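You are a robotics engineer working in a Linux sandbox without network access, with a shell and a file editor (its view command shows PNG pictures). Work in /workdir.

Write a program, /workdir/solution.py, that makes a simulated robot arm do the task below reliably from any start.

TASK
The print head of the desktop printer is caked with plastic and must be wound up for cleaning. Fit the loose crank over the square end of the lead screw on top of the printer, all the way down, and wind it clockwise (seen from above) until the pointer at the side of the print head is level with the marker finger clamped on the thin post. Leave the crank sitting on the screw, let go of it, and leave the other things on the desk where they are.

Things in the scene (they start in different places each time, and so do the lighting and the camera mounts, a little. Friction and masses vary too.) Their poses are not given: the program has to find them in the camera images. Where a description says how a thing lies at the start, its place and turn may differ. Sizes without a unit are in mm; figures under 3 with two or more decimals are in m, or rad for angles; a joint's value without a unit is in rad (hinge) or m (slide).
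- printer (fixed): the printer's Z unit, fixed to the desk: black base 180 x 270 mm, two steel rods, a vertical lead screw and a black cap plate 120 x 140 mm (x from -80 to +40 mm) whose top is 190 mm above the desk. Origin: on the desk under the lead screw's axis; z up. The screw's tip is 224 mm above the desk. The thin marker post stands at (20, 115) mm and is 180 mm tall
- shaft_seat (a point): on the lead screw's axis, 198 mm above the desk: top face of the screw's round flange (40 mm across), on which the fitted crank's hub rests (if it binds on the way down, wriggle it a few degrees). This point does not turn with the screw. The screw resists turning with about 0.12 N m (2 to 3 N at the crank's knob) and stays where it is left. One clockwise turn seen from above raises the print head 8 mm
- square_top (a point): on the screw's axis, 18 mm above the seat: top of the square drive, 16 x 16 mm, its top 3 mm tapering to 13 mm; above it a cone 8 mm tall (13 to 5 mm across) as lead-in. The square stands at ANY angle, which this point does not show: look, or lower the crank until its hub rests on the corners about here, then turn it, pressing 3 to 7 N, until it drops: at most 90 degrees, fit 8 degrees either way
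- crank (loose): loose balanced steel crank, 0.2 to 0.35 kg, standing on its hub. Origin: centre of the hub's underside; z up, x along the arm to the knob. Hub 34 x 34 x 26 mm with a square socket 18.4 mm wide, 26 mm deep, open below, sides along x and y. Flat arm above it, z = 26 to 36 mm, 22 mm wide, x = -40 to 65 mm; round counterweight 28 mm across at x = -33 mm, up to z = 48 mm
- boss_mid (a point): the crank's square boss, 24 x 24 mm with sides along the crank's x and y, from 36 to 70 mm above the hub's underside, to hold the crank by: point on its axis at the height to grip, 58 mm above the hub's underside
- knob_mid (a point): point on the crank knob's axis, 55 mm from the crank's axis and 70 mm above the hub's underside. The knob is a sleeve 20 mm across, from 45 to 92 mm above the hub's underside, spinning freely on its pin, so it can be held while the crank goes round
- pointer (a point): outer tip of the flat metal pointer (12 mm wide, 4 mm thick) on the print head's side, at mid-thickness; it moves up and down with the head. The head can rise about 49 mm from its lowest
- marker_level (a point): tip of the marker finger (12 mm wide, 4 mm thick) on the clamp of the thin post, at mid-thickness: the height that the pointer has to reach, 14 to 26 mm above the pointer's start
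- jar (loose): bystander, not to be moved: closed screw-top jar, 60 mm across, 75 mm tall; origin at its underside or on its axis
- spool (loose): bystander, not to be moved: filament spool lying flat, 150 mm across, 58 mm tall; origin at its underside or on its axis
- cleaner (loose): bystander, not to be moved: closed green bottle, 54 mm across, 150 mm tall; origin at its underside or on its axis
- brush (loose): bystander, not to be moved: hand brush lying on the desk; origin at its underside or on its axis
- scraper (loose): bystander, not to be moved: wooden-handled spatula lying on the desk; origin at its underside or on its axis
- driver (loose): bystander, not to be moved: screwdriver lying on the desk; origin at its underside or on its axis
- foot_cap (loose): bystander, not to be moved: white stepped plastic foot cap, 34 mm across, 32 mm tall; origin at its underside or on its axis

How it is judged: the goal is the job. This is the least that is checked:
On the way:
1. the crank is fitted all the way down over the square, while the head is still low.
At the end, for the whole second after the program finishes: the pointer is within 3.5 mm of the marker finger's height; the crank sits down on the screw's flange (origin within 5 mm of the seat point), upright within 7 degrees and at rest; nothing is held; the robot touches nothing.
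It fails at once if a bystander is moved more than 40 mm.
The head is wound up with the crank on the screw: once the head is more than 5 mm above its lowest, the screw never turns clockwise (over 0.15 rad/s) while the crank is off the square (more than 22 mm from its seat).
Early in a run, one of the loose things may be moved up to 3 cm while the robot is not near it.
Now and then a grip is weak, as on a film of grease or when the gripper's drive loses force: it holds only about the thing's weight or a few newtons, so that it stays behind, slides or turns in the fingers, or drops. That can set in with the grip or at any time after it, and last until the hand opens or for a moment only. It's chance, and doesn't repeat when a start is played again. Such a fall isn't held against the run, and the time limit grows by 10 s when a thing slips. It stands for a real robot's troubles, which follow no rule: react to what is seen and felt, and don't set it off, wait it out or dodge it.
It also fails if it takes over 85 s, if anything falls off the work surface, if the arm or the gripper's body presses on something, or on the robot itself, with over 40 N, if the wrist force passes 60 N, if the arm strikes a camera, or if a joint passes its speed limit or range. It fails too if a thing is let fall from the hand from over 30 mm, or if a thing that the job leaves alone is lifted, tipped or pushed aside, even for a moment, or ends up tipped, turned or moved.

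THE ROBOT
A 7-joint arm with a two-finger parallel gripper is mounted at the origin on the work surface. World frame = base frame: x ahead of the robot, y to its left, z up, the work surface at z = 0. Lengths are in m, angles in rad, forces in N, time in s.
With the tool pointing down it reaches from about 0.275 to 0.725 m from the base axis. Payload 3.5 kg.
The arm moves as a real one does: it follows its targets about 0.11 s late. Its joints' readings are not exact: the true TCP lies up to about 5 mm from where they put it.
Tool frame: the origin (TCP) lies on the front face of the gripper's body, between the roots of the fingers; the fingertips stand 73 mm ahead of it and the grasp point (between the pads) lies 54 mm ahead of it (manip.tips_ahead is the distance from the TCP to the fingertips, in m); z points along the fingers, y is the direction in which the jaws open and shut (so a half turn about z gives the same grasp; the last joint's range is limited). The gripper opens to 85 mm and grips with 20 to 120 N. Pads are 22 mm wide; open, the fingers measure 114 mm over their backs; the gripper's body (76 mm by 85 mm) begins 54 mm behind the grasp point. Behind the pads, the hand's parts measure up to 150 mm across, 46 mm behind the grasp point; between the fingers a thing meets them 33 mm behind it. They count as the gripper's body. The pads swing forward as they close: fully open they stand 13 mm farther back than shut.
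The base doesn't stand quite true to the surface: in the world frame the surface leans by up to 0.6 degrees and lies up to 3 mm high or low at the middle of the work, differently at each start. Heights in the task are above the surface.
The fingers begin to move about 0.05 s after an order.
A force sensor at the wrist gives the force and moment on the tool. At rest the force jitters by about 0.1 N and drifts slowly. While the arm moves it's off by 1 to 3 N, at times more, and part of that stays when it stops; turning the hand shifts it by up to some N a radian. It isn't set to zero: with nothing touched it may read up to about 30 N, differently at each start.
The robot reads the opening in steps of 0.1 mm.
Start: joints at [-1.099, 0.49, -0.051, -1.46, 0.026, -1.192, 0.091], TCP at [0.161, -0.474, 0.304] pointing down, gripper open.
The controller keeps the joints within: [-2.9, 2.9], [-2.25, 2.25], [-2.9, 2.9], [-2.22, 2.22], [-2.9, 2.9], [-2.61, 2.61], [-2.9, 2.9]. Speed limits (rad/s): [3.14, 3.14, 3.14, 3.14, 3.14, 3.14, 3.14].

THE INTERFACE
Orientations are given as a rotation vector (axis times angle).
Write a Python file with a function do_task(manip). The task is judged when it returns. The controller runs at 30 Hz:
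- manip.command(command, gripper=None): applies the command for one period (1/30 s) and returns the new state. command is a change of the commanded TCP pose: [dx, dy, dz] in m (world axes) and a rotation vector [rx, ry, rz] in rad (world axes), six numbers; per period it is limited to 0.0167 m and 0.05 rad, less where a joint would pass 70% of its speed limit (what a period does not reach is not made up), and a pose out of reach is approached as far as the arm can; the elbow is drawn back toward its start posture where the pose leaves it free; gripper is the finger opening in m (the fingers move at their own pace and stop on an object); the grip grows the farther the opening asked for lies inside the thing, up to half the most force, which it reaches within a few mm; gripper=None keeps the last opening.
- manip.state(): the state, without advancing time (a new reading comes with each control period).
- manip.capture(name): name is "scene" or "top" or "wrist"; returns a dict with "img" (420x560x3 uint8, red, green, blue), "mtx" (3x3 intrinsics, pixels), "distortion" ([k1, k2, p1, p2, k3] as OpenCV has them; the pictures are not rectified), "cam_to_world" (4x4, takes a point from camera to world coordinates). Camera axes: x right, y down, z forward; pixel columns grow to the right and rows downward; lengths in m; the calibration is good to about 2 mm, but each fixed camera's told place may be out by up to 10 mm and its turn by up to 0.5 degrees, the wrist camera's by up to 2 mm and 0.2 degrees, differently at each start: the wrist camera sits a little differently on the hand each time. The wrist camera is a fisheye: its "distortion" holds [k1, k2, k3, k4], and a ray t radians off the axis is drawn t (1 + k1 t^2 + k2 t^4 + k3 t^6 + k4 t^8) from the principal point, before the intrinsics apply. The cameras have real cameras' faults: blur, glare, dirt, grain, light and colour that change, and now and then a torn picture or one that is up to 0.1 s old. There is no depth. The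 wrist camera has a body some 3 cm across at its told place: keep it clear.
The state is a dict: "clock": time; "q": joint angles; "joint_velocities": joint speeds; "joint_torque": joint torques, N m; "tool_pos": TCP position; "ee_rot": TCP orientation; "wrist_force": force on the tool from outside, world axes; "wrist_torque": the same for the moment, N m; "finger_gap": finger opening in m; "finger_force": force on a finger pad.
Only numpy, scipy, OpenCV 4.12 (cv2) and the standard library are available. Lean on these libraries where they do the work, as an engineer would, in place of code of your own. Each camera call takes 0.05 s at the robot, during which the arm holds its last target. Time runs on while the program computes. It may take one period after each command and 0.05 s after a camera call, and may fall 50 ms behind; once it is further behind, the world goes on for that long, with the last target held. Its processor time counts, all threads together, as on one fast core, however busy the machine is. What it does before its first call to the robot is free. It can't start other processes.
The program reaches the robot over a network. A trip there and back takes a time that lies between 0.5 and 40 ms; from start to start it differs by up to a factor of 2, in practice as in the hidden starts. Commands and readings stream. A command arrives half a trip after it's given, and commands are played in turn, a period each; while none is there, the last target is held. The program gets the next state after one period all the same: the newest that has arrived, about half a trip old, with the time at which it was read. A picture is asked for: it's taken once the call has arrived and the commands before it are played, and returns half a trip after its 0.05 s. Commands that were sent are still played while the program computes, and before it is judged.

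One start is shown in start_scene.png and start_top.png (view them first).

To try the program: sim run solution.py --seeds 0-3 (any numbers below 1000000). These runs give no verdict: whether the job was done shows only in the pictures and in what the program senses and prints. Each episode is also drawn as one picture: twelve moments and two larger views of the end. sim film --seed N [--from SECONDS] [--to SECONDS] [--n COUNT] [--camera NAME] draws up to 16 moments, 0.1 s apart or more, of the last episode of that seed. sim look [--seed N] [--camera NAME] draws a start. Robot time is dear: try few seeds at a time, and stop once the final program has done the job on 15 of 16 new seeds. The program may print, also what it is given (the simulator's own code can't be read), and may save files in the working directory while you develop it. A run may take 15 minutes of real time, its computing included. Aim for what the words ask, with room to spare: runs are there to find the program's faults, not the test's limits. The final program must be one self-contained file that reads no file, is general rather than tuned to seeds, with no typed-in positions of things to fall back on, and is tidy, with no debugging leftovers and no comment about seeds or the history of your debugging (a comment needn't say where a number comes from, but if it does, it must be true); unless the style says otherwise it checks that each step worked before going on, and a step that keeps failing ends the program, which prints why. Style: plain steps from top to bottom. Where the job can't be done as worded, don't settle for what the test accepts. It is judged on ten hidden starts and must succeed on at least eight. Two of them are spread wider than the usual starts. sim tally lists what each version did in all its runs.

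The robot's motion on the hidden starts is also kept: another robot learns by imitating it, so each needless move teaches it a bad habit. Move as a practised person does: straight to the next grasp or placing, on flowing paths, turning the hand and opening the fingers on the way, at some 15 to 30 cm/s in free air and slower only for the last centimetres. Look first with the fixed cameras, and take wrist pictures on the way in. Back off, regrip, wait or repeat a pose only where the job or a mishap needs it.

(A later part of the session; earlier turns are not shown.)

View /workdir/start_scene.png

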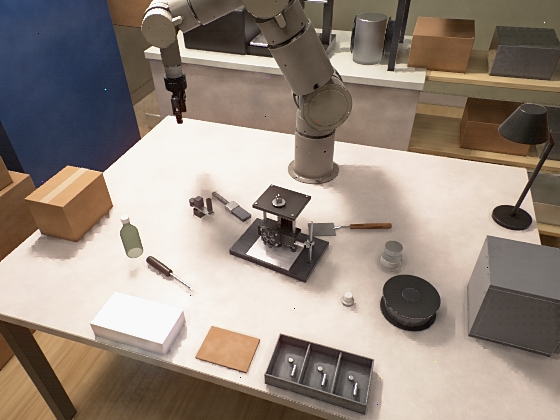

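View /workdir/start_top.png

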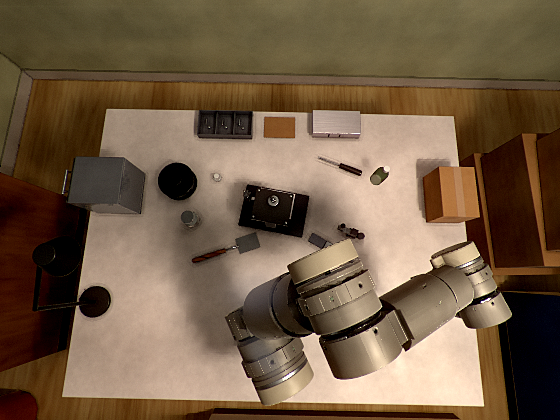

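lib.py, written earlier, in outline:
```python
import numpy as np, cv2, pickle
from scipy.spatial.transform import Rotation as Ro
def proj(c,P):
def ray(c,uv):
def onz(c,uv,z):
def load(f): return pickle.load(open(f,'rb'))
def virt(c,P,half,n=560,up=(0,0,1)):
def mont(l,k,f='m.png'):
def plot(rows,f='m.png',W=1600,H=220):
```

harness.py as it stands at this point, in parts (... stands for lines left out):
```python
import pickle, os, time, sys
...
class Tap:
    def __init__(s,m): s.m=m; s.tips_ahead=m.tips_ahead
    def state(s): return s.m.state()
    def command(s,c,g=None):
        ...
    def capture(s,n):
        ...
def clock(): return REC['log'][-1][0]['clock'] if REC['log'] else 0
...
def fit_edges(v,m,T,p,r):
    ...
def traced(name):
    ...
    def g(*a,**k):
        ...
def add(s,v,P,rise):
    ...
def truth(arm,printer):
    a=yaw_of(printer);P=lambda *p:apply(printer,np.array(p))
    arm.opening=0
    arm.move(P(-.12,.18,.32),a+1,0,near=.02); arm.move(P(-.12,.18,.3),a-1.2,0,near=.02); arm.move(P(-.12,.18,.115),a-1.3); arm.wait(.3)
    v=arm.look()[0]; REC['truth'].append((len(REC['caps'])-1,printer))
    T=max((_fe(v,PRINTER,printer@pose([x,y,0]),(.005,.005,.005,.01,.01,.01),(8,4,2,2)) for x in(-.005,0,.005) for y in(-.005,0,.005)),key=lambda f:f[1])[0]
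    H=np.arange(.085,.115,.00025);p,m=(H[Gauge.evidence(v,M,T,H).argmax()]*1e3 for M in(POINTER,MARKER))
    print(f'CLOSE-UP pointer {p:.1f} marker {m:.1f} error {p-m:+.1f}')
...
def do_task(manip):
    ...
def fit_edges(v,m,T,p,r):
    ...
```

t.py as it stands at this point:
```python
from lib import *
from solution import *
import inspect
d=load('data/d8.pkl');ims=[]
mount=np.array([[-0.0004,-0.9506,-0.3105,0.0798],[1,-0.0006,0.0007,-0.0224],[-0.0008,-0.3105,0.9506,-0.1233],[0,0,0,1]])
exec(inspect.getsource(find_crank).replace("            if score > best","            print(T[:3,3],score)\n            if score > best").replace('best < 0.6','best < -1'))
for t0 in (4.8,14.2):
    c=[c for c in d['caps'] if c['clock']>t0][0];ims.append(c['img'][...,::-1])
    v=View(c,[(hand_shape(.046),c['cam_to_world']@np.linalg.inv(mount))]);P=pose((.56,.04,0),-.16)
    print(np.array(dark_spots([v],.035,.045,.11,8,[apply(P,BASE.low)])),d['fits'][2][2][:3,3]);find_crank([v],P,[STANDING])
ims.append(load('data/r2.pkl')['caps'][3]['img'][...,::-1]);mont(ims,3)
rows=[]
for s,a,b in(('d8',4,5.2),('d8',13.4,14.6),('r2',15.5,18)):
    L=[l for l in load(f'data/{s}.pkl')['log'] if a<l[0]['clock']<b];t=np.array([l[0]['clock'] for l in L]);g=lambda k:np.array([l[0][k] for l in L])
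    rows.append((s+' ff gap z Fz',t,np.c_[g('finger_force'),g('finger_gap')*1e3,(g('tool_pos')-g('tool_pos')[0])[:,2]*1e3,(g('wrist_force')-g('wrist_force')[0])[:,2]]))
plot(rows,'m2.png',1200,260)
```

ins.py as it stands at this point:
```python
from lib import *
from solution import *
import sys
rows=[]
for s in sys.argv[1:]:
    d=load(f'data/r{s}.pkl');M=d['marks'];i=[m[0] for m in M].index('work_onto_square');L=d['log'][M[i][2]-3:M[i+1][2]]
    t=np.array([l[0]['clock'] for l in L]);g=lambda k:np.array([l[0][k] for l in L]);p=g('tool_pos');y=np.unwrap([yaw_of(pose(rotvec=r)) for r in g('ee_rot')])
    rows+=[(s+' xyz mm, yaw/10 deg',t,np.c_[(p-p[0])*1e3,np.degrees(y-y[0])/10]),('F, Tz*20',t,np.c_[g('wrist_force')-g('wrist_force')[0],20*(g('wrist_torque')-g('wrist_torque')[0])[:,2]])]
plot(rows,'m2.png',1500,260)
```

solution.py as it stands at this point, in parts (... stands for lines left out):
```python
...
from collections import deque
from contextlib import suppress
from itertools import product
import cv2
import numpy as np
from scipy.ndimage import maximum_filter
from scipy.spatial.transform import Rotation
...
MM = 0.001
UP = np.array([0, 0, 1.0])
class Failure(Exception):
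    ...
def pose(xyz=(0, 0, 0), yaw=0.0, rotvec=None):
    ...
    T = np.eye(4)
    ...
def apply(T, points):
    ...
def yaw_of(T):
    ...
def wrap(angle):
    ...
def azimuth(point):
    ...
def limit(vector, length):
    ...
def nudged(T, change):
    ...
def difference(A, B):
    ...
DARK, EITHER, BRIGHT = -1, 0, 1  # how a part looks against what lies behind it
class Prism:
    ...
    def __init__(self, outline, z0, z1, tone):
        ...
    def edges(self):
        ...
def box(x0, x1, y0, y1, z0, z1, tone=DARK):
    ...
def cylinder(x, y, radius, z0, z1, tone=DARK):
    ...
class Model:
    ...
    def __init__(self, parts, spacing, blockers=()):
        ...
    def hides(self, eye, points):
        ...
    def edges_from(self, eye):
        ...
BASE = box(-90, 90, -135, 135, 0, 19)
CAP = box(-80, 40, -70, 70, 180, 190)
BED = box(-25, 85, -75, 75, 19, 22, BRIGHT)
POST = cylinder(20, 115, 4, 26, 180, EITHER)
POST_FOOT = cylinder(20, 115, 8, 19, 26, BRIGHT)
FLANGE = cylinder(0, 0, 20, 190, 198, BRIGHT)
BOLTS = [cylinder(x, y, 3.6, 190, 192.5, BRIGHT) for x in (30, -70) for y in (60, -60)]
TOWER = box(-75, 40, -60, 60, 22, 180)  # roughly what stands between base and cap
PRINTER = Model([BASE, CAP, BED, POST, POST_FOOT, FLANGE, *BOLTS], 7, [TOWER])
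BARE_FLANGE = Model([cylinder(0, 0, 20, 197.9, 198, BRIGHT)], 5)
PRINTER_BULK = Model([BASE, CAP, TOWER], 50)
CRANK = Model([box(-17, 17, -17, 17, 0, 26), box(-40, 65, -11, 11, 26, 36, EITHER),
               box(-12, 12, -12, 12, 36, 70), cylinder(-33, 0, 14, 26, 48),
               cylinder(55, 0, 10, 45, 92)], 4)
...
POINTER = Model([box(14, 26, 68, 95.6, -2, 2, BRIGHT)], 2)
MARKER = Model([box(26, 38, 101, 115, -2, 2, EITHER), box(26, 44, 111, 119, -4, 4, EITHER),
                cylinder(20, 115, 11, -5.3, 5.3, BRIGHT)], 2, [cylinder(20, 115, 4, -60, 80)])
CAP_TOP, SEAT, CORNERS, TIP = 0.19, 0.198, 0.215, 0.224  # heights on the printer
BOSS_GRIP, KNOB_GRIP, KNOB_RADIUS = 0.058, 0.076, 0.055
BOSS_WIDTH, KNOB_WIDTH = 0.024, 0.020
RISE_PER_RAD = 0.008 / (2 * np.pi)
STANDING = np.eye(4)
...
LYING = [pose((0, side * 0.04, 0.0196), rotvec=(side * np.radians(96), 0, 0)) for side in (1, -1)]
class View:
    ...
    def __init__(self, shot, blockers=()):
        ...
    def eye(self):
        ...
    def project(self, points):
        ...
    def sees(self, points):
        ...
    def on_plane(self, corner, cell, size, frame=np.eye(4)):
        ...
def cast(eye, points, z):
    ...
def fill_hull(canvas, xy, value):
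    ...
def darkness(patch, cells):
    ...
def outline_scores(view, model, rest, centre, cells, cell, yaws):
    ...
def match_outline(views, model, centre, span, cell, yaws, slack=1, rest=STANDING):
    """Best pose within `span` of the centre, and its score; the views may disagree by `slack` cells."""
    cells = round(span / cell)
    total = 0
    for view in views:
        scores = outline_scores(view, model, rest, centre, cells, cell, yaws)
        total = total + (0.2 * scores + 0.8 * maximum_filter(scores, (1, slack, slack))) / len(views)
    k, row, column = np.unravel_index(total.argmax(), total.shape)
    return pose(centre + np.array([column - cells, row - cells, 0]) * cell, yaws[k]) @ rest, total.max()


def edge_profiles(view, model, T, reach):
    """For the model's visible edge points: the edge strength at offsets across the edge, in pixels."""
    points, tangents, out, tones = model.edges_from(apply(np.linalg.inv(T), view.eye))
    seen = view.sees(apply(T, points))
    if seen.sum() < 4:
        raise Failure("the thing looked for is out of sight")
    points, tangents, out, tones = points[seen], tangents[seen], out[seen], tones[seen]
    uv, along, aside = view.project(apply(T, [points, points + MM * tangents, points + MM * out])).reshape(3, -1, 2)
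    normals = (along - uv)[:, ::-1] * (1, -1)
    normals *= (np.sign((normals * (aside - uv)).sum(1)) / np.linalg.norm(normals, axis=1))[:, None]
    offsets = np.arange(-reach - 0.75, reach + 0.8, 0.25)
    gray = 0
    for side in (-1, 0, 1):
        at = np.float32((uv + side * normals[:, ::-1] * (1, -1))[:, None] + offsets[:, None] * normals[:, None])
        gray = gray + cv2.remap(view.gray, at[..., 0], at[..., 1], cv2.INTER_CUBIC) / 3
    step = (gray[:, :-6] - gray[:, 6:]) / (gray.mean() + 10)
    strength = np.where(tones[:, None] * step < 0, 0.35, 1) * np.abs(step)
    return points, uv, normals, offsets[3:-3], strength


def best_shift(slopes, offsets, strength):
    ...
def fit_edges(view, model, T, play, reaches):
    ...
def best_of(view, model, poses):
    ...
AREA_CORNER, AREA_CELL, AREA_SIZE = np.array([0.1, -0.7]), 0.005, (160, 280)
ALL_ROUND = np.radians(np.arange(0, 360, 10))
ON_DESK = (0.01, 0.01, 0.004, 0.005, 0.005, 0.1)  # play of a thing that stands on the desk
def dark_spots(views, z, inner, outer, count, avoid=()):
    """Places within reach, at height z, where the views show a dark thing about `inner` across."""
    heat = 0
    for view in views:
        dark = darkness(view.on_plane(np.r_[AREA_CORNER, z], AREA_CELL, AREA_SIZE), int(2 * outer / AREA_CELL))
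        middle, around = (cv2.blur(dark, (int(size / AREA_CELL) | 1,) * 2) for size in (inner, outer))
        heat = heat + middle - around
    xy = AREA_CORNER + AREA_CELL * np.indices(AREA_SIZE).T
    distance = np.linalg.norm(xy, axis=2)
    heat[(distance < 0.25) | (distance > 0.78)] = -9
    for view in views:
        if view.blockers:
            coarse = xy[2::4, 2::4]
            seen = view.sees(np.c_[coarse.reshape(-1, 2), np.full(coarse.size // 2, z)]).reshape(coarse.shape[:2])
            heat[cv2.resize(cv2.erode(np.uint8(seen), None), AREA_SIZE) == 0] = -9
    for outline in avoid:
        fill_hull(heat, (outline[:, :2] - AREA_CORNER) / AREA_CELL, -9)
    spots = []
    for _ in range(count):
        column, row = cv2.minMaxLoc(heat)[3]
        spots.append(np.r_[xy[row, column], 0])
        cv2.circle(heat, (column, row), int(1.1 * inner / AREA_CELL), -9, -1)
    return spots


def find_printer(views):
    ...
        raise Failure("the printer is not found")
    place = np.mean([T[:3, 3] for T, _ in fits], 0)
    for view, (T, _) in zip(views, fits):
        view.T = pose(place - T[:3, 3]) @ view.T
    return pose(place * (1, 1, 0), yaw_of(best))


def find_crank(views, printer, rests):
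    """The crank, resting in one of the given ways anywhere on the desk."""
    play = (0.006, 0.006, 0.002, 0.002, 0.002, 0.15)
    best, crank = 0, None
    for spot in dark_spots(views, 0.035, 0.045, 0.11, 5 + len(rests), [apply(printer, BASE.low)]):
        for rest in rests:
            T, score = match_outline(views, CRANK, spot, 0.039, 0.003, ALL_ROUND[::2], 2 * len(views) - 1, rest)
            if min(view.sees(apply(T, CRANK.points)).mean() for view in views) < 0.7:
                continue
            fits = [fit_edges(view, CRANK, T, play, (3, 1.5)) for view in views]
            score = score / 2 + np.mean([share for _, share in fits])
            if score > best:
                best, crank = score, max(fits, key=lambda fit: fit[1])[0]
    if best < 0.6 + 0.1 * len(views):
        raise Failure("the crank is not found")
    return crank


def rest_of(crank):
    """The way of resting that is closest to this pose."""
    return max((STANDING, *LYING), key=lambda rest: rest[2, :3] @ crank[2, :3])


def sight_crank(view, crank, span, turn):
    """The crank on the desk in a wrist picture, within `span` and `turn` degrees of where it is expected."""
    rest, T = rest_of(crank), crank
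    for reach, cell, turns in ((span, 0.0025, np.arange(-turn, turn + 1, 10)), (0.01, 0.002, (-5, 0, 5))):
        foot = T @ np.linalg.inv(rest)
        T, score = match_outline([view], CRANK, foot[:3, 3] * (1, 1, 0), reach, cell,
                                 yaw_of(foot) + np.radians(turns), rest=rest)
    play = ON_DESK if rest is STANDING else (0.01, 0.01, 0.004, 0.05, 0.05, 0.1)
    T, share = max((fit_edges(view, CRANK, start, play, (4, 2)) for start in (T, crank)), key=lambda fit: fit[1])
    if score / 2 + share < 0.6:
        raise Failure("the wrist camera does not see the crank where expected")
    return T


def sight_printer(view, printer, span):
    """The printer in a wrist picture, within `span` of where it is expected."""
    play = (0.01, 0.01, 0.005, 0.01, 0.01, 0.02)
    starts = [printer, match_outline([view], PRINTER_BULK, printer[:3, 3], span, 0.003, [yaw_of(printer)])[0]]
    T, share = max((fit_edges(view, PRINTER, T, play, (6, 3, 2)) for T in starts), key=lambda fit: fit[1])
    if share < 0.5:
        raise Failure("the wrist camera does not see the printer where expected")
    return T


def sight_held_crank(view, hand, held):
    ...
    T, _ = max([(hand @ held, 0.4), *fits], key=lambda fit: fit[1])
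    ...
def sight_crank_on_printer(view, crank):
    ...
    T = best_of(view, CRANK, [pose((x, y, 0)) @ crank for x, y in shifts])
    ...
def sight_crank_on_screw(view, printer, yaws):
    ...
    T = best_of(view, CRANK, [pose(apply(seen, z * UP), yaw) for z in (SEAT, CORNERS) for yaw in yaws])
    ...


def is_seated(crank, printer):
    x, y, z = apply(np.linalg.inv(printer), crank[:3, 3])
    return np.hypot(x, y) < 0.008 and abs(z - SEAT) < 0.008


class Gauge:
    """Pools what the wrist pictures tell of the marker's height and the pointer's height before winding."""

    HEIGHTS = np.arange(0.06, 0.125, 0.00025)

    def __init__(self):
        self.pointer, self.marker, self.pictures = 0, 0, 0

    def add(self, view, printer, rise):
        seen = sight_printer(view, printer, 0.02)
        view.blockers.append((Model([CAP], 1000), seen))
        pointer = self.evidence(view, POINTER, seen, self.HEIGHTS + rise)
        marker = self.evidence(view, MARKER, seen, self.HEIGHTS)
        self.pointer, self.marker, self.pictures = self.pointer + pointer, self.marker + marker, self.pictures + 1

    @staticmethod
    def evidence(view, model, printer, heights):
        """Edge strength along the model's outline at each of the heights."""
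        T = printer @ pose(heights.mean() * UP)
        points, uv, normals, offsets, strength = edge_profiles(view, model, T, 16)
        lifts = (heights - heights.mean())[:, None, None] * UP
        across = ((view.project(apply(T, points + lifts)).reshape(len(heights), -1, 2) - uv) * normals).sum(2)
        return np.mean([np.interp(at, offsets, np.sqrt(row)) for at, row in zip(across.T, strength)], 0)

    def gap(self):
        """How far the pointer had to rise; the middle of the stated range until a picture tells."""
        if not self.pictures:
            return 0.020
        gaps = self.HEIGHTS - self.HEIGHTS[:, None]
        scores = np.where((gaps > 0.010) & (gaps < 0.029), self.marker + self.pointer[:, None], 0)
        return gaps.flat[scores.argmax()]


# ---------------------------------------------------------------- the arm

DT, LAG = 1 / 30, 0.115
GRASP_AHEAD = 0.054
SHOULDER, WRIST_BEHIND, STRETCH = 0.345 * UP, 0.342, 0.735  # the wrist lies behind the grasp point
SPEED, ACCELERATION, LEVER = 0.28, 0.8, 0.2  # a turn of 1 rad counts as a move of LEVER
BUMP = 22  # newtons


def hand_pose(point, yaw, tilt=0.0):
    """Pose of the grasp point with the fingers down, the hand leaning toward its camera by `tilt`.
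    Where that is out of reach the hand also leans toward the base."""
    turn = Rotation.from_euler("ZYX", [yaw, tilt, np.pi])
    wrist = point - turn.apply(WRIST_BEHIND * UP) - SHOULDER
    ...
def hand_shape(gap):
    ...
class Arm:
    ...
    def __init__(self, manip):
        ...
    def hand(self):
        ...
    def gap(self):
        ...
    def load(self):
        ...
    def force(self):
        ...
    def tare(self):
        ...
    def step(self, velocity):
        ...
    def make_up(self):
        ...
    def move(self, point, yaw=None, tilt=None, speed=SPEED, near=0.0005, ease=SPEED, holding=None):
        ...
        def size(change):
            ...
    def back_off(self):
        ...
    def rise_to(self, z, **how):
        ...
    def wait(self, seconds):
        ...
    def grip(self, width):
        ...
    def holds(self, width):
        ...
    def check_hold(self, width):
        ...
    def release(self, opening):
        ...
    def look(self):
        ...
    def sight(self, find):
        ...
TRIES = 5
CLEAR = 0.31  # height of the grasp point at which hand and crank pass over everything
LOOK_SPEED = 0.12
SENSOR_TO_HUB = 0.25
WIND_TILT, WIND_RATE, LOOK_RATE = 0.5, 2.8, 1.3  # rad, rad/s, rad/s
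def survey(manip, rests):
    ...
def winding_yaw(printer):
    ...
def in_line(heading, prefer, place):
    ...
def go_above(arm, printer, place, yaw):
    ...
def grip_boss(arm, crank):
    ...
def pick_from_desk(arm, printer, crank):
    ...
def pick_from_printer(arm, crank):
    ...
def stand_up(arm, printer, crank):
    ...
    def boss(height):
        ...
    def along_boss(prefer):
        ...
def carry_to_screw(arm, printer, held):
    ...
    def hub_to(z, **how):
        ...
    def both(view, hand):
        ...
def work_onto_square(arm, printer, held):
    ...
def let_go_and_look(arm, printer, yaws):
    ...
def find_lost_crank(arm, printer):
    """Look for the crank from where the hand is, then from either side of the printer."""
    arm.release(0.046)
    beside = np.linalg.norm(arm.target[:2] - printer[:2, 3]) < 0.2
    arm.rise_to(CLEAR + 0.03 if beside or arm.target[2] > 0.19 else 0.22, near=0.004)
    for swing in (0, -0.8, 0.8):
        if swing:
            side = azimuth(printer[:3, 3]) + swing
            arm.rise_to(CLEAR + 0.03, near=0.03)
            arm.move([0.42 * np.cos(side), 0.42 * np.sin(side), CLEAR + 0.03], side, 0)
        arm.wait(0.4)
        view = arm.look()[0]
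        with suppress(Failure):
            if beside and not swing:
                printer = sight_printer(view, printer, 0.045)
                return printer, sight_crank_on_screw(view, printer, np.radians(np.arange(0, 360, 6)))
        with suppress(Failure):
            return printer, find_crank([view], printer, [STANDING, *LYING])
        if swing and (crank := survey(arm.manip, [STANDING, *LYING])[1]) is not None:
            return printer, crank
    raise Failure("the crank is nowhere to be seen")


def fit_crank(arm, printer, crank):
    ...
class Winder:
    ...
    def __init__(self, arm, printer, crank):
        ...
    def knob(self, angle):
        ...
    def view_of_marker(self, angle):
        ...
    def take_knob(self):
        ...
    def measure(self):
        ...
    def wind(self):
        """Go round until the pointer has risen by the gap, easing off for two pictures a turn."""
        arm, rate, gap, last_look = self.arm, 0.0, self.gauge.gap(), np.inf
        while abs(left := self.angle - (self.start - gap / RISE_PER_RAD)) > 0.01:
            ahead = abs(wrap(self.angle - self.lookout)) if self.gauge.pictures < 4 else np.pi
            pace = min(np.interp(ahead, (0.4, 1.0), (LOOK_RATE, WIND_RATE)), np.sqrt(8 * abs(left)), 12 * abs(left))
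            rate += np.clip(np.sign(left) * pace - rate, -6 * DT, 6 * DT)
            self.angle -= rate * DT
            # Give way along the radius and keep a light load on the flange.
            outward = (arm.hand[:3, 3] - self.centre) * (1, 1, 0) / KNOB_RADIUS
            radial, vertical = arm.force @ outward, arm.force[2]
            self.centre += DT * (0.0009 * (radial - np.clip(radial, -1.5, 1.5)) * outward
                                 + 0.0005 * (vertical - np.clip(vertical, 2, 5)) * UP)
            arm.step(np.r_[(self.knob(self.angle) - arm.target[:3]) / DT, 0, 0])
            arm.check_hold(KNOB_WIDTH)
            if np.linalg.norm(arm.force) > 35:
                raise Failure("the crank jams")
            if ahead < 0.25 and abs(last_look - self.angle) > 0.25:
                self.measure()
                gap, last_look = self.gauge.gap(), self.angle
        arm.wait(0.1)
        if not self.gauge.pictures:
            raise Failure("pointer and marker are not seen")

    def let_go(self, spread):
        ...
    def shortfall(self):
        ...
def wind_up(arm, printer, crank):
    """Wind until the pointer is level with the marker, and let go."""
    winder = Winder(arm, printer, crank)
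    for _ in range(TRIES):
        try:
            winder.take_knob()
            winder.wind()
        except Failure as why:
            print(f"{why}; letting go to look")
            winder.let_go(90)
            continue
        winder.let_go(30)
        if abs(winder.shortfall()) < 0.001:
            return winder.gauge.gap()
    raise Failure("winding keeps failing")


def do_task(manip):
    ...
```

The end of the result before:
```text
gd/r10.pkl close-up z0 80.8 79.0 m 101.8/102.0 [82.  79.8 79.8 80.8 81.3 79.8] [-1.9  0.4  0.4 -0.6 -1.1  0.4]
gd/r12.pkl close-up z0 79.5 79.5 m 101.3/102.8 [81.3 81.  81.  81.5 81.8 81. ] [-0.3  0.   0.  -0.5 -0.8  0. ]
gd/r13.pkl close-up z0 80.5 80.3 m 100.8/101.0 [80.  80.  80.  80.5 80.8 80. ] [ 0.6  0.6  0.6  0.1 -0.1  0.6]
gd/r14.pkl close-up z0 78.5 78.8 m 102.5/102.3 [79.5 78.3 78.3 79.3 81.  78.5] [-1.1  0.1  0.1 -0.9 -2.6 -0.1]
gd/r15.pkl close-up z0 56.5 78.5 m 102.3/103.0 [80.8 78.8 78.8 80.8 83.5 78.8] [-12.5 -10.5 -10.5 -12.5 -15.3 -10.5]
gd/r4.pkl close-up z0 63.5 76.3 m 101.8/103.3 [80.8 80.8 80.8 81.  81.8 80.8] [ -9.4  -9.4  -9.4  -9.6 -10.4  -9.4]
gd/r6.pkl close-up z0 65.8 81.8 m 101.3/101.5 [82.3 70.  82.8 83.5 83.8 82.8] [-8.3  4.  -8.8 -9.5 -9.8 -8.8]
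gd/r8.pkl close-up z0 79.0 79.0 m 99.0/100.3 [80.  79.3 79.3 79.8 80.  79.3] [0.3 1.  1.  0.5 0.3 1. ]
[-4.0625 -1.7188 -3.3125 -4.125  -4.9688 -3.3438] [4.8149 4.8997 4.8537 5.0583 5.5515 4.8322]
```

```bash
cd /workdir; cat > e6.py <<'E'
exec(open('ed.py').read())
sub("def edge_profiles(view, model, T, reach):","def edge_profiles(view, model, T, reach, contrary=0.35):")
sub('''"""For the model's visible edge points: the edge strength at offsets across the edge, in pixels."""''','''"""For the model's visible edge points: the edge strength at offsets across the edge, in pixels.
    An edge with light and dark the wrong way round counts by the factor `contrary`."""''')
sub("step < 0, 0.35, 1)","step < 0, contrary, 1)")
between("class Gauge","# ---------------------------------------------------------------- the arm",'''class Gauge:
    """Pools what the wrist pictures tell of the marker's height and of the pointer's before winding."""

    HEIGHTS = np.arange(0.06, 0.125, 0.00025)

    def __init__(self):
        self.scores, self.pictures = 0, 0

    def add(self, view, printer, rise):
        seen = sight_printer(view, printer, 0.02)
        view.blockers.append((Model([CAP], 1000), seen))
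        _, marker = self.evidence(view, MARKER, seen, self.HEIGHTS)
        _, pointer = self.evidence(view, POINTER, seen, self.HEIGHTS + rise)
        points, strict = self.evidence(view, POINTER, seen, self.HEIGHTS + rise, contrary=0)
        far_edge = strict[points[:, 0] > POINTER.points[:, 0].max() - 1e-4]
        self.scores = self.scores + np.array([marker.mean(0), pointer.mean(0), far_edge.sum(0)])
        self.pictures += 1

    @staticmethod
    def evidence(view, model, printer, heights, **how):
        """The model's edge points, and the edge strength at each with the model at each of the heights."""
        T = printer @ pose(heights.mean() * UP)
        points, uv, normals, offsets, strength = edge_profiles(view, model, T, 16, **how)
        lifts = (heights - heights.mean())[:, None, None] * UP
        across = ((view.project(apply(T, points + lifts)).reshape(len(heights), -1, 2) - uv) * normals).sum(2)
        return points, np.array([np.interp(at, offsets, np.sqrt(row)) for at, row in zip(across.T, strength)])

    def gap(self):
        """How far the pointer had to rise; the middle of the stated range until a picture tells."""
        if not self.pictures:
            return 0.020
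        marker, pointer, far_edge = self.scores
        gaps = self.HEIGHTS - self.HEIGHTS[:, None]
        scores = np.where((gaps > 0.009) & (gaps < 0.029), marker + pointer[:, None], 0)
        start, level = self.HEIGHTS[list(np.unravel_index(scores.argmax(), scores.shape))]
        # Glints on the pointer's near edge shift its outline, so its far edge has the last word.
        close = (self.HEIGHTS > start - 0.0035) & (self.HEIGHTS < start + 0.002)
        return level - self.HEIGHTS[close][far_edge[close].argmax()]


''')
# one two-stage outline match for the crank
between("def find_crank","def rest_of",'''def match_crank(views, rest, place, span, yaws):
    """The crank's outline, matched first widely and then finely."""
    slack = 2 * len(views) - 1
    T, _ = match_outline(views, CRANK, place * (1, 1, 0), span, 0.003, yaws, slack, rest)
    foot = T @ np.linalg.inv(rest)
    yaws = yaw_of(foot) + np.radians(np.arange(-10, 11, 5))
    return match_outline(views, CRANK, foot[:3, 3], 0.01, 0.0025, yaws, slack, rest)


def find_crank(views, printer, rests):
    """The crank, resting in one of the given ways anywhere on the desk."""
    play = (0.006, 0.006, 0.002, 0.002, 0.002, 0.15)
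    best, crank = 0, None
    for spot, rest in product(dark_spots(views, 0.035, 0.045, 0.11, 6, [apply(printer, BASE.low)]), rests):
        T, score = match_crank(views, rest, spot, 0.039, ALL_ROUND[::2])
        if min(view.sees(apply(T, CRANK.points)).mean() for view in views) < 0.7:
            continue
        fits = [fit_edges(view, CRANK, T, play, (3, 1.5)) for view in views]
        score = score / 2 + np.mean([share for _, share in fits])
        if score > best:
            best, crank = score, max(fits, key=lambda fit: fit[1])[0]
    if best < 0.6 + 0.1 * len(views):
        raise Failure("the crank is not found")
    return crank


''')
between("    rest, T = rest_of(crank), crank","    play = ON_DESK if",'''    rest = rest_of(crank)
    foot = crank @ np.linalg.inv(rest)
    T, score = match_crank([view], rest, foot[:3, 3], span, yaw_of(foot) + np.radians(np.arange(-turn, turn + 1, 10)))
''')
sub('''            arm.check_hold(KNOB_WIDTH)
''','''            weak = weak + 1 if arm.state["finger_force"] < 20 else 0
            if weak > 2 or not arm.holds(KNOB_WIDTH):
                raise Failure("the knob slips in the fingers")
''')
sub("        arm, rate, gap, last_look = self.arm, 0.0, self.gauge.gap(), np.inf\n","        arm, gap = self.arm, self.gauge.gap()\n        rate, weak, last_look = 0.0, 0, np.inf\n")
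sub("else 0.22, near=0.004)","else 0.2, near=0.004)");sub("arm.wait(0.4)","arm.wait(0.3)")
save()
E
python3 e6.py
python3 - <<'E'
s=open('harness.py').read()
s=s.replace("H=np.arange(.085,.115,.00025);p,m=(H[Gauge.evidence(v,M,T,H).argmax()]*1e3 for M in(POINTER,MARKER))","H=np.arange(.085,.115,.00025);p,m=(H[Gauge.evidence(v,M,T,H)[1].mean(0).argmax()]*1e3 for M in(POINTER,MARKER))")
open('harness.py','w').write(s)
E
cat > t.py <<'E'
from lib import *
from solution import *
import inspect,glob,time
exec(inspect.getsource(find_crank).replace("        if score > best","        SC.append(round(float(score),2))\n        if score > best").replace('best < 0.6','best < -1'))
for i in range(16):
    C=load(f'data/s{i}.pkl')['caps'];V=[View(C[1]),View(C[0])];P=find_printer(V);SC=[];T=find_crank(V,P,[STANDING]);print(i,T[:2,3],round(np.degrees(yaw_of(T))),sorted(SC)[::-1])
mount=np.array([[-0.0004,-0.9506,-0.3105,0.0798],[1,-0.0006,0.0007,-0.0224],[-0.0008,-0.3105,0.9506,-0.1233],[0,0,0,1]])
for f,t0 in(('d8',4.8),('d8',14.2),('d3',6.1),('d0',10.1),('d11',8.7),('d11',13.6),('drop7',5.2),('drop1',5.8),('drop9',8.1)):
    C=load(f'data/{f}.pkl')['caps'];c=[c for c in C if c['clock']>t0][0];SC=[]
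    v=View(c,[(hand_shape(.046),c['cam_to_world']@np.linalg.inv(mount))]);T=find_crank([v],find_printer([View(C[1]),View(C[2])]),[STANDING,*LYING]);print(f,T[:3,3],sorted(SC)[::-1][:6])
for f in sorted(glob.glob('gd/*')):
    d=load(f);g=Gauge();o=[]
    for k,P,r in d['wind']: t=time.process_time();g.add(View(d['caps'][k]),P,r);o.append(g.gap()*1e3);t=time.process_time()-t
    print(f,np.round(o,1),t)
E
OMP_NUM_THREADS=1 python3 t.py
```

```text
0 [0.4908 0.2362] 53 [1.16, 0.81, 0.78, 0.57, 0.56, 0.46]
1 [ 0.4355 -0.4506] 32 [1.23, 1.22, 0.72, 0.65, 0.45, 0.44]
2 [0.3536 0.3731] -26 [1.18, 0.71, 0.65, 0.63, 0.62, 0.5]
3 [0.4425 0.3325] -151 [1.18, 0.69, 0.58, 0.55, 0.5, 0.44]
4 [ 0.5362 -0.3357] 63 [1.21, 1.2, 0.56, 0.46, 0.46, 0.38]
5 [ 0.5786 -0.3545] 140 [1.19, 1.19, 0.63, 0.61, 0.55, 0.49]
6 [ 0.4695 -0.377 ] 12 [1.25, 1.25, 0.71, 0.6, 0.53, 0.51]
7 [ 0.4462 -0.2511] -129 [1.23, 1.23, 0.79, 0.62, 0.51, 0.47]
8 [ 0.4976 -0.2363] -89 [1.17, 0.78, 0.58, 0.53, 0.43, 0.39]
9 [0.4873 0.2997] 58 [1.08, 0.69, 0.62, 0.61, 0.56, 0.54]
10 [0.5093 0.2723] -79 [1.24, 0.8, 0.64, 0.61, 0.55, 0.45]
11 [0.5523 0.288 ] 120 [1.18, 0.55, 0.52, 0.41, 0.4, 0.37]
12 [0.4259 0.3297] 8 [1.11, 1.11, 0.69, 0.51, 0.5, 0.45]
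13 [0.5523 0.4347] 164 [1.23, 0.87, 0.87, 0.81, 0.67, 0.64]
14 [0.5285 0.4061] -49 [1.22, 1.22, 0.67, 0.65, 0.6, 0.6]
15 [0.5698 0.3176] -42 [1.21, 0.73, 0.59, 0.54, 0.49, 0.48]
d8 [ 0.5098 -0.2259 -0.0005] [1.14, 0.91, 0.43, 0.42, 0.41, 0.41]
d8 [ 0.5084 -0.2253 -0.0008] [1.18, 0.44, 0.43, 0.42, 0.38, 0.37]
d3 [ 0.4532  0.3242 -0.0002] [0.84, 0.61, 0.55, 0.54, 0.52, 0.51]
d0 [0.3498 0.0029 0.0196] [0.68, 0.52, 0.52, 0.51, 0.46, 0.43]
d11 [0.493  0.1925 0.0183] [1.17, 0.71, 0.58, 0.55, 0.54, 0.51]
d11 [ 0.5941 -0.2657  0.0213] [0.67, 0.64, 0.62, 0.61, 0.6, 0.58]
drop7 [ 0.3337  0.2342 -0.0003] [0.86, 0.84, 0.56, 0.54, 0.44, 0.43]
drop1 [ 0.4752 -0.2457  0.0194] [0.7, 0.63, 0.59, 0.51, 0.49, 0.49]
drop9 [ 0.6321 -0.2987  0.0198] [0.52, 0.46, 0.45, 0.44, 0.42, 0.4]
gd/r10.pkl [22.5 22.3 22.3 22.3] 0.03509699000000133
gd/r12.pkl [22.3 21.8 21.5 21.8] 0.03307368799999999
gd/r13.pkl [20.  20.3 20.3 21. ] 0.03407630899999958
gd/r14.pkl [24.3 24.3 24.  24. ] 0.03569674100000064
gd/r15.pkl [23.8 24.  24.  24.3] 0.03653643200000012
gd/r4.pkl [22.5 22.3 22.5 22.5] 0.03684867299999972
gd/r6.pkl [18.5 18.  18.8 18.8] 0.03616656200000001
gd/r8.pkl [21.3 20.8 21.  21. ] 0.03752945399999952
```

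```bash
cd /workdir; cat > e7.py <<'E'
exec(open('ed.py').read())
between("    for view in views:\n        if view.blockers","    for outline in avoid",'''    for view in views:
        if view.blockers:  # the wrist camera tells only what is near it and not behind the hand
            coarse = xy[2::4, 2::4]
            seen = view.sees(np.c_[coarse.reshape(-1, 2), np.full(coarse.size // 2, z)]).reshape(coarse.shape[:2])
            heat[cv2.resize(cv2.erode(np.uint8(seen), None), AREA_SIZE) == 0] = -9
            heat[np.linalg.norm(xy - view.eye[:2], axis=2) > 0.28] = -9
''')
sub("if best < 0.6 + 0.1 * len(views):","if best < (0.8 if len(views) > 1 else 0.66):")
sub('''    if share < 0.5:
        raise Failure("the wrist camera does not see the printer''','''    if share < 0.42:
        raise Failure("the wrist camera does not see the printer''')
sub("winder.let_go(90)","winder.let_go(60)")
sub("TRIES = 5","TRIES = 6")
save()
E
python3 e7.py; cat > t.py <<'E'
from lib import *
from solution import *
for s in (10,12,13,14,15):
    d=load(f'data/r{s}.pkl');k=d['truth'][0][0];st=d['log'][-1][0];c=d['caps'][k]
    print((np.linalg.inv(pose(st['tool_pos'],rotvec=st['ee_rot']))@c['cam_to_world'])[:3,3],d['caps'][0]['cam_to_world'][:3,3],d['log'][0][0]['tool_pos'])
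E
python3 t.py; sed -n '/^# -* the arm/,$p' solution.py
```

```text
[ 0.0798 -0.0224 -0.069 ] [ 0.2075 -0.5398  0.3659] [ 0.1603 -0.4706  0.2979]
[ 0.0797 -0.0224 -0.0692] [ 0.2075 -0.5396  0.3704] [ 0.1605 -0.4709  0.3017]
[ 0.0798 -0.0224 -0.0693] [ 0.2074 -0.5396  0.3704] [ 0.1604 -0.4709  0.3017]
[ 0.0798 -0.0224 -0.0693] [ 0.2075 -0.5396  0.3704] [ 0.1605 -0.4709  0.3017]
[ 0.0797 -0.0224 -0.0692] [ 0.2075 -0.5396  0.3704] [ 0.1605 -0.4708  0.3017]
# ---------------------------------------------------------------- the arm

DT, LAG = 1 / 30, 0.115
GRASP_AHEAD = 0.054
SHOULDER, WRIST_BEHIND, STRETCH = 0.345 * UP, 0.342, 0.735  # the wrist lies behind the grasp point
SPEED, ACCELERATION, LEVER = 0.28, 0.8, 0.2  # a turn of 1 rad counts as a move of LEVER
BUMP = 22  # newtons


def hand_pose(point, yaw, tilt=0.0):
    """Pose of the grasp point with the fingers down, the hand leaning toward its camera by `tilt`.
    Where that is out of reach the hand also leans toward the base."""
    turn = Rotation.from_euler("ZYX", [yaw, tilt, np.pi])
    wrist = point - turn.apply(WRIST_BEHIND * UP) - SHOULDER
    lean = max(0, np.linalg.norm(wrist) - STRETCH) / (0.9 * WRIST_BEHIND)
    turn = Rotation.from_rotvec(lean * np.cross(point, UP) / np.linalg.norm(point[:2])) * turn
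    return pose(point, rotvec=turn.as_rotvec())


def hand_shape(gap):
    """The gripper, about its grasp point, as far as it hides things from the wrist camera."""
    g = gap / 2 / MM
    fingers = [box(-w, w, *sorted((side * g, side * y)), z0, z1) for side in (1, -1)
               for w, y, z0, z1 in ((13, g + 18, -50, 21), (22, 40 + 0.8 * g, -70, -18))]
    return Model([box(-42, 42, -45, 45, -200, -52), box(-18, 18, -45, 45, -60, -36), *fingers], 1000)


class Arm:
    """Steers the grasp point by x, y, z, yaw and tilt."""

    def __init__(self, manip):
        self.manip = manip
        shot = manip.capture("wrist")
        self.state = manip.state()
        self.sent = self.hand
        self.mount = np.linalg.inv(self.hand) @ shot["cam_to_world"]
        self.target = np.r_[self.hand[:3, 3], yaw_of(self.hand), 0]
        self.velocity = np.zeros(5)
        self.history = deque(maxlen=10)
        self.opening = self.gap
        self.loads = deque([np.r_[self.state["wrist_force"], self.state["wrist_torque"]]], maxlen=5)
        self.tare()

    @property
    def hand(self):
        return pose(self.state["tool_pos"], rotvec=self.state["ee_rot"]) @ pose(GRASP_AHEAD * UP)

    @property
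    def gap(self):
        return self.state["finger_gap"]

    @property
    def load(self):
        """Force and moment on the tool, counted from the last tare."""
        return np.mean(list(self.loads)[-2:], 0) - self.bias

    @property
    def force(self):
        return self.load[:3]

    def tare(self):
        self.bias = np.mean(self.loads, 0)

    def step(self, velocity):
        """Advance the target for one period."""
        self.velocity = np.array(velocity, float)
        self.target = self.target + self.velocity * DT
        goal, tcp = hand_pose(self.target[:3], *self.target[3:]), pose(-GRASP_AHEAD * UP)
        shift = limit((goal @ tcp)[:3, 3] - (self.sent @ tcp)[:3, 3], 0.0165)
        turn = limit(Rotation.from_matrix(goal[:3, :3] @ self.sent[:3, :3].T).as_rotvec(), 0.0495)
        self.state = self.manip.command(np.r_[shift, turn], self.opening)
        self.sent = nudged(self.sent @ tcp, np.r_[shift, turn]) @ np.linalg.inv(tcp)
        self.history.append([self.state["clock"], self.sent])
        self.loads.append(np.r_[self.state["wrist_force"], self.state["wrist_torque"]])

    def make_up(self):
        """In free air, feed back what the arm has lost of its commands."""
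        times = np.array([t for t, _ in self.history])
        k = np.abs(times - self.state["clock"] + LAG).argmin()
        scale = np.repeat([1, LEVER], 3)
        error = difference(self.hand, self.history[k][1]) * scale
        doubt = 0.5 * np.linalg.norm(difference(self.sent, self.history[0][1]) * scale)
        correction = 0.12 * (error - limit(error, doubt)) / scale
        for entry in self.history:
            entry[1] = nudged(entry[1], correction)
        self.sent = self.history[-1][1]

    def move(self, point, yaw=None, tilt=None, speed=SPEED, near=0.0005, ease=SPEED, holding=None):
        """Head for a pose; returns `near` it, still moving at up to `ease`, so that the next move blends in."""
        def size(change):
            return max(np.linalg.norm(change[:3]), LEVER * np.linalg.norm(change[3:]), 1e-9)

        goal = np.r_[point, self.target[3] if yaw is None else yaw, self.target[4] if tilt is None else tilt]
        allowed = max(BUMP, np.linalg.norm(self.force) + 10)
        while (distance := size(goal - self.target)) > near:
            braking = 1.4 * ACCELERATION * distance
            pace = min(speed, np.sqrt(min(braking, ease ** 2 + braking * (1 - near / distance))), 12 * distance)
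            change = (goal - self.target) * pace / distance - self.velocity
            self.step(self.velocity + change * min(1, ACCELERATION * DT / size(change)))
            self.make_up()
            if np.linalg.norm(self.force) > allowed:
                self.back_off()
                raise Failure("the hand ran into something")
            if holding:
                self.check_hold(holding)

    def back_off(self):
        """Retrace the last quarter of a second."""
        velocity = -self.velocity
        for _ in range(8):
            self.step(velocity)
        self.wait(0.1)

    def rise_to(self, z, **how):
        self.move([*self.target[:2], max(z, self.target[2])], **how)

    def wait(self, seconds):
        for _ in range(round(seconds / DT)):
            self.step(np.zeros(5))

    def grip(self, width):
        """Close on something of this width."""
        self.opening = width - 0.014
        for _ in range(30):
            self.wait(DT)
            if self.state["finger_force"] > 40 or self.gap < width - 0.008:
                break
        self.wait(0.1)
        if abs(self.gap - width) > 0.004:
            raise Failure(f"the fingers closed to {self.gap / MM:.0f} mm, not {width / MM:.0f} mm")

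    def holds(self, width):
        return self.gap > width - 0.006 and self.opening < width

    def check_hold(self, width):
        if not self.holds(width):
            raise Failure("the crank slipped out of the fingers")

    def release(self, opening):
        self.opening = opening
        for _ in range(30):
            self.wait(DT)
            if self.gap > opening - 0.01:
                return
        raise Failure("the fingers do not open")

    def look(self):
        """A wrist picture, and the hand's pose that goes with it."""
        shot = self.manip.capture("wrist")
        hand = shot["cam_to_world"] @ np.linalg.inv(self.mount)
        return View(shot, [(hand_shape(self.gap), hand)]), hand

    def sight(self, find):
        """Run find(view, hand) on a wrist picture; if that fails, on new ones taken standing still."""
        for _ in range(2):
            try:
                return find(*self.look())
            except Failure as why:
                print(f"{why}; looking again")
                self.wait(0.25)
        return find(*self.look())


# ---------------------------------------------------------------- the steps of the job

TRIES = 6
CLEAR = 0.31  # height of the grasp point at which hand and crank pass over everything
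LOOK_SPEED = 0.12
SENSOR_TO_HUB = 0.25
WIND_TILT, WIND_RATE, LOOK_RATE = 0.5, 2.8, 1.3  # rad, rad/s, rad/s


def survey(manip, rests):
    """Find the printer and, if it shows, the crank with the fixed cameras."""
    printer = None
    for _ in range(3):
        views = [View(manip.capture(name)) for name in ("top", "scene")]
        try:
            printer = find_printer(views)
            return printer, find_crank(views, printer, rests)
        except Failure as why:
            print(f"{why} by the fixed cameras")
    if printer is None:
        raise Failure("there is no printer to be seen")
    return printer, None


def winding_yaw(printer):
    """A yaw that puts the camera behind the marker post and leans the hand toward the base."""
    side = azimuth(printer[:3, 3])
    return side + np.clip(wrap(yaw_of(printer) + 2.4 - side), 2.05, 2.7)


def in_line(heading, prefer, place):
    """The yaw along or against `heading` that is nearest `prefer` and within the last joint's range."""
    yaw = prefer + wrap(2 * (heading - prefer)) / 2
    turn = yaw - azimuth(place)
    return yaw - np.pi * np.sign(turn) * (abs(turn) > 2.75)


def go_above(arm, printer, place, yaw):
    """Bring the upright hand above a place on the desk, over the printer if that is in the way."""
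    way = np.linspace(arm.target[:2], place[:2], 21)
    if np.linalg.norm(way[-1] - way[0]) > 0.08 and np.linalg.norm(way - printer[:2, 3], axis=1).min() < 0.22:
        middle = way[10] * max(1, 0.38 / np.linalg.norm(way[10]))
        arm.move([*middle, 0.29], (arm.target[3] + yaw) / 2, 0, near=0.15)
        arm.move([*place[:2], 0.27], yaw, 0, near=0.09)
    arm.move([*place[:2], 0.19], yaw, 0, near=0.04, ease=LOOK_SPEED)


def grip_boss(arm, crank):
    """Come down on the boss of the standing crank and grip it. Gives the crank's pose in the hand."""
    arm.move(apply(crank, BOSS_GRIP * UP), in_line(yaw_of(crank), arm.target[3], crank[:3, 3]), speed=0.15)
    arm.grip(BOSS_WIDTH)
    held = np.linalg.inv(arm.hand) @ crank
    return pose([held[0, 3], 0, held[2, 3]], rotvec=(np.pi, 0, 0)) @ pose(yaw=np.pi * (held[0, 0] < 0))


def pick_from_desk(arm, printer, crank):
    """Go to the standing crank, sighting it twice on the way in, and grip it."""
    arm.opening = 0.056
    place = crank[:3, 3]
    go_above(arm, printer, place, in_line(yaw_of(crank), azimuth(place) + 1.0, place))
    crank = arm.sight(lambda view, _: sight_crank(view, crank, 0.065, 40))
    arm.move([*crank[:2, 3], 0.122], in_line(yaw_of(crank), arm.target[3], place), near=0.002)
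    return grip_boss(arm, arm.sight(lambda view, _: sight_crank(view, crank, 0.025, 0)))


def pick_from_printer(arm, crank):
    """Grip the crank where it stands on the cap plate or on the square's corners."""
    arm.opening = 0.056
    place = crank[:3, 3]
    arm.move(place + 0.13 * UP, in_line(yaw_of(crank), azimuth(place) + 1.2, place), 0)
    arm.wait(0.1)
    crank = arm.sight(lambda view, _: sight_crank_on_printer(view, crank))
    arm.move([*crank[:2, 3], arm.target[2] - 0.01], near=0.002)
    return grip_boss(arm, crank)


def stand_up(arm, printer, crank):
    """Take the fallen crank by its boss, swing the hand level and stand the crank on the cap plate."""
    def boss(height):
        return np.r_[apply(crank, 0.063 * UP)[:2], crank[2, 3] - LYING[0][2, 3] + height]

    def along_boss(prefer):
        return in_line(azimuth(crank[:3, 2]), prefer, crank[:3, 3])

    arm.opening = 0.038
    side = azimuth(crank[:3, 3])
    camera_away = side + wrap(azimuth(crank[:3, 3] - printer[:3, 3]) - side)
    go_above(arm, printer, boss(0), along_boss(camera_away))
    crank = arm.sight(lambda view, _: sight_crank(view, crank, 0.04, 20))
    arm.move(boss(0.09), along_boss(arm.target[3]))
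    crank = arm.sight(lambda view, _: sight_crank(view, crank, 0.02, 0))
    arm.move(boss(0.05), along_boss(arm.target[3]), speed=0.15, near=0.003)
    arm.move(boss(0.026), speed=0.06)
    arm.grip(BOSS_WIDTH)
    held = np.linalg.inv(arm.hand) @ crank

    # The wrist goes to the printer's right, away from the post and a little toward the base.
    spot = apply(printer, (-0.05, -0.028, CAP_TOP))
    tilt = -np.pi / 2 * np.sign(held[0, 2])
    yaw = min(yaw_of(printer) - 2.0, azimuth(spot) - 1.85) + np.pi * (tilt < 0)
    over = spot - hand_pose(spot, yaw, tilt)[:3, :3] @ held[:3, 3]
    arm.rise_to(CLEAR, near=0.05, holding=BOSS_WIDTH)
    arm.move([*over[:2], CLEAR + 0.01], yaw, tilt, near=0.01, holding=BOSS_WIDTH)
    arm.move(over + 0.012 * UP, speed=0.1, holding=BOSS_WIDTH)
    arm.wait(0.2)
    arm.tare()
    while arm.force[2] < 4 and arm.target[2] > over[2] - 0.012:
        arm.step([0, 0, -0.012, 0, 0])
    crank = arm.hand @ held
    arm.release(0.04)
    arm.rise_to(CLEAR + 0.015, speed=0.15, near=0.005)
    return pose([*crank[:2, 3], spot[2]], yaw_of(crank))


def carry_to_screw(arm, printer, held):
    """Bring the hub just above the screw's tip. Gives the printer's pose and the crank's in the hand."""
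    yaw = min(winding_yaw(printer) + 0.2, azimuth(printer[:3, 3]) + 2.6)

    def hub_to(z, **how):
        slant = np.arcsin(held[0, 2])
        tilt = -slant if abs(slant) > 0.05 else 0
        hub = apply(printer, z * UP)
        turned = hand_pose(hub + BOSS_GRIP * UP, yaw, tilt)[:3, :3]
        arm.move(hub - turned @ held[:3, 3], yaw, tilt, holding=BOSS_WIDTH, **how)

    def both(view, hand):
        seen = sight_held_crank(view, hand, held)
        return sight_printer(view, printer, 0.045), seen

    climb = max(CLEAR - arm.target[2], 0)
    arm.rise_to(CLEAR, near=max(climb - 0.06, 0.01), holding=BOSS_WIDTH)
    if climb > 0.1:
        arm.rise_to(CLEAR, yaw=(3 * arm.target[3] + yaw) / 4, near=0.07, holding=BOSS_WIDTH)
    hub_to(TIP + 0.024, near=min(0.08, climb / 2 + 0.002), ease=LOOK_SPEED)
    printer, held = arm.sight(both)
    hub_to(TIP + 0.014)
    arm.wait(0.1)
    printer, held = arm.sight(both)
    arm.tare()
    hub_to(TIP + 0.006, speed=0.05, near=0.002)
    return printer, held


def work_onto_square(arm, printer, held):
    """Lower the crank by feel, giving way sideways and turning it while it rests on the corners."""
    start_yaw, direction, pressed = arm.target[3], -1, 0
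    highest_rest = None
    touched = False
    for tick in range(round(14 / DT)):
        hub = apply(arm.hand, held[:3, 3])
        height = apply(np.linalg.inv(printer), hub)[2] - SEAT
        turned = start_yaw - arm.target[3]
        push = arm.force[2]
        on_square, on_corners = height < 0.011, 0.011 <= height < 0.022
        pressed = pressed + 1 if push > (7.5 if on_square else 3.5) else 0
        if pressed > 3 and height < 0.005:
            return arm.hand @ held
        if pressed > 45 and height > 0.022:
            raise Failure("the hub rests on the screw's tip")

        # The hub sinks down the taper as the fit comes near: turn more slowly then and press more.
        press, turn = (11 if on_square else 5), 0
        if on_corners and (pressed > 1 or highest_rest is not None):
            highest_rest = max(height, highest_rest or 0)
            nearness = np.interp(highest_rest - height, (0.001, 0.0024), (0, 1))
            press += 3 * nearness
            turn = direction * (0.8 - 0.55 * nearness) * np.clip(push / 3, 0.4, 1)
        elif on_square and pressed > 3:
            turn = 0.6 * np.cos(2 * np.pi * tick * DT / 0.6)  # it binds: wriggle
        if turned > 1.5:
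            direction = 1
        if turned < -0.2:
            break

        # The moment tells a sideways force on the hub more cleanly than the force reading does.
        sideways = np.array([-arm.load[4], arm.load[3]]) / SENSOR_TO_HUB
        sideways -= limit(sideways, 0.5 + 0.5 * abs(turned))
        touched |= sideways.any() or height < 0.02
        aside = 0.0013 * sideways if touched else 3 * (apply(printer, TIP * UP) - hub)[:2]
        fastest = np.interp(height, (0.002, 0.006, 0.013, 0.016, 0.02, 0.026), (0.007, 0.018, 0.018, 0.011, 0.011, 0.03))
        sink = 0.0008 * (press - push) + fastest * np.clip(1 - push / (press - 1.5), 0, 1)
        arm.step([*limit(aside, 0.012), -min(sink, fastest), turn, 0])
        arm.check_hold(BOSS_WIDTH)
    raise Failure("the crank does not go down over the square")


def let_go_and_look(arm, printer, yaws):
    """Open, lift the fingers clear of the knob and see how the crank sits on the screw."""
    arm.release(0.046)
    arm.rise_to(printer[2, 3] + SEAT + 0.13, near=0.008)
    return arm.sight(lambda view, _: sight_crank_on_screw(view, printer, yaws))


def find_lost_crank(arm, printer):
    """Look for the crank from where the hand is, then from either side of the printer."""
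    arm.release(0.046)
    beside = np.linalg.norm(arm.target[:2] - printer[:2, 3]) < 0.2
    arm.rise_to(CLEAR + 0.03 if beside or arm.target[2] > 0.19 else 0.2, near=0.004)
    for swing in (0, -0.8, 0.8):
        if swing:
            side = azimuth(printer[:3, 3]) + swing
            arm.rise_to(CLEAR + 0.03, near=0.03)
            arm.move([0.42 * np.cos(side), 0.42 * np.sin(side), CLEAR + 0.03], side, 0)
        arm.wait(0.3)
        view = arm.look()[0]
        with suppress(Failure):
            if beside and not swing:
                printer = sight_printer(view, printer, 0.045)
                return printer, sight_crank_on_screw(view, printer, np.radians(np.arange(0, 360, 6)))
        with suppress(Failure):
            return printer, find_crank([view], printer, [STANDING, *LYING])
        if swing and (crank := survey(arm.manip, [STANDING, *LYING])[1]) is not None:
            return printer, crank
    raise Failure("the crank is nowhere to be seen")


def fit_crank(arm, printer, crank):
    """Put the crank all the way down on the screw. Gives the printer's pose and the crank's."""
    held = None
    for _ in range(TRIES):
        try:
            if held is None or not arm.holds(BOSS_WIDTH):
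                held = None
                if crank is None:
                    printer, crank = find_lost_crank(arm, printer)
                if is_seated(crank, printer):
                    return printer, crank
                if rest_of(crank) is not STANDING:
                    crank = stand_up(arm, printer, crank)
                held = pick_from_printer(arm, crank) if crank[2, 3] > 0.1 else pick_from_desk(arm, printer, crank)
            printer, held = carry_to_screw(arm, printer, held)
            felt = work_onto_square(arm, printer, held)
            crank = let_go_and_look(arm, printer, yaw_of(felt) + np.radians(np.arange(-20, 21, 5)))
            if is_seated(crank, printer):
                return printer, crank
            print("the crank is not down on the flange")
        except Failure as why:
            print(why)
            crank = None
    raise Failure("fitting the crank keeps failing")


class Winder:
    """Takes the knob round, keeping count of the crank's angle across regrips."""

    def __init__(self, arm, printer, crank):
        self.arm, self.printer, self.gauge = arm, printer, Gauge()
        self.centre, self.yaw = crank[:3, 3].copy(), winding_yaw(printer)
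        self.start = self.angle = yaw_of(crank)
        self.lookout = max(ALL_ROUND, key=self.view_of_marker)

    def knob(self, angle):
        return self.centre + (KNOB_RADIUS * np.cos(angle), KNOB_RADIUS * np.sin(angle), KNOB_GRIP)

    def view_of_marker(self, angle):
        """The camera should be far behind the post, in line with the pointer's tip."""
        x, y, _ = (np.linalg.inv(self.printer) @ hand_pose(self.knob(angle), self.yaw, WIND_TILT) @ self.arm.mount)[:3, 3]
        return -x - 2 * abs(y - 0.098)

    def take_knob(self):
        knob = self.knob(self.angle)
        self.arm.move(knob + 0.048 * UP, self.yaw, WIND_TILT, near=0.006)
        self.arm.move(knob, speed=0.15)
        self.arm.wait(0.1)
        self.arm.tare()
        self.arm.grip(KNOB_WIDTH)

    def measure(self):
        view, hand = self.arm.look()
        angle = self.angle + wrap(azimuth(hand[:3, 3] - self.centre) - self.angle)
        try:
            self.gauge.add(view, self.printer, (self.start - angle) * RISE_PER_RAD)
        except Failure as why:
            print(f"{why}; picture left out")

    def wind(self):
        """Go round until the pointer has risen by the gap, easing off for two pictures a turn."""
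        arm, gap = self.arm, self.gauge.gap()
        rate, weak, last_look = 0.0, 0, np.inf
        while abs(left := self.angle - (self.start - gap / RISE_PER_RAD)) > 0.01:
            ahead = abs(wrap(self.angle - self.lookout)) if self.gauge.pictures < 4 else np.pi
            pace = min(np.interp(ahead, (0.4, 1.0), (LOOK_RATE, WIND_RATE)), np.sqrt(8 * abs(left)), 12 * abs(left))
            rate += np.clip(np.sign(left) * pace - rate, -6 * DT, 6 * DT)
            self.angle -= rate * DT
            # Give way along the radius and keep a light load on the flange.
            outward = (arm.hand[:3, 3] - self.centre) * (1, 1, 0) / KNOB_RADIUS
            radial, vertical = arm.force @ outward, arm.force[2]
            self.centre += DT * (0.0009 * (radial - np.clip(radial, -1.5, 1.5)) * outward
                                 + 0.0005 * (vertical - np.clip(vertical, 2, 5)) * UP)
            arm.step(np.r_[(self.knob(self.angle) - arm.target[:3]) / DT, 0, 0])
            weak = weak + 1 if arm.state["finger_force"] < 20 else 0
            if weak > 2 or not arm.holds(KNOB_WIDTH):
                raise Failure("the knob slips in the fingers")
            if np.linalg.norm(arm.force) > 35:
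                raise Failure("the crank jams")
            if ahead < 0.25 and abs(last_look - self.angle) > 0.25:
                self.measure()
                gap, last_look = self.gauge.gap(), self.angle
        arm.wait(0.1)
        if not self.gauge.pictures:
            raise Failure("pointer and marker are not seen")

    def let_go(self, spread):
        """Release the knob and see where the crank stands, within `spread` degrees of the count."""
        yaws = self.angle + np.radians(np.arange(-spread, spread + 1, 6))
        crank = let_go_and_look(self.arm, self.printer, yaws)
        self.angle += wrap(yaw_of(crank) - self.angle)
        if not is_seated(crank, self.printer):
            raise Failure("the crank has come off the flange")

    def shortfall(self):
        return self.gauge.gap() - (self.start - self.angle) * RISE_PER_RAD


def wind_up(arm, printer, crank):
    """Wind until the pointer is level with the marker, and let go."""
    winder = Winder(arm, printer, crank)
    for _ in range(TRIES):
        try:
            winder.take_knob()
            winder.wind()
        except Failure as why:
            print(f"{why}; letting go to look")
            winder.let_go(60)
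            continue
        winder.let_go(30)
        if abs(winder.shortfall()) < 0.001:
            return winder.gauge.gap()
    raise Failure("winding keeps failing")


def do_task(manip):
    try:
        arm = Arm(manip)
        printer, crank = survey(manip, [STANDING])
        printer, crank = fit_crank(arm, printer, crank)
        gap = wind_up(arm, printer, crank)
        print(f"done: the head is wound up by {gap / MM:.1f} mm")
    except Failure as why:
        print(f"stopped: {why}")
```

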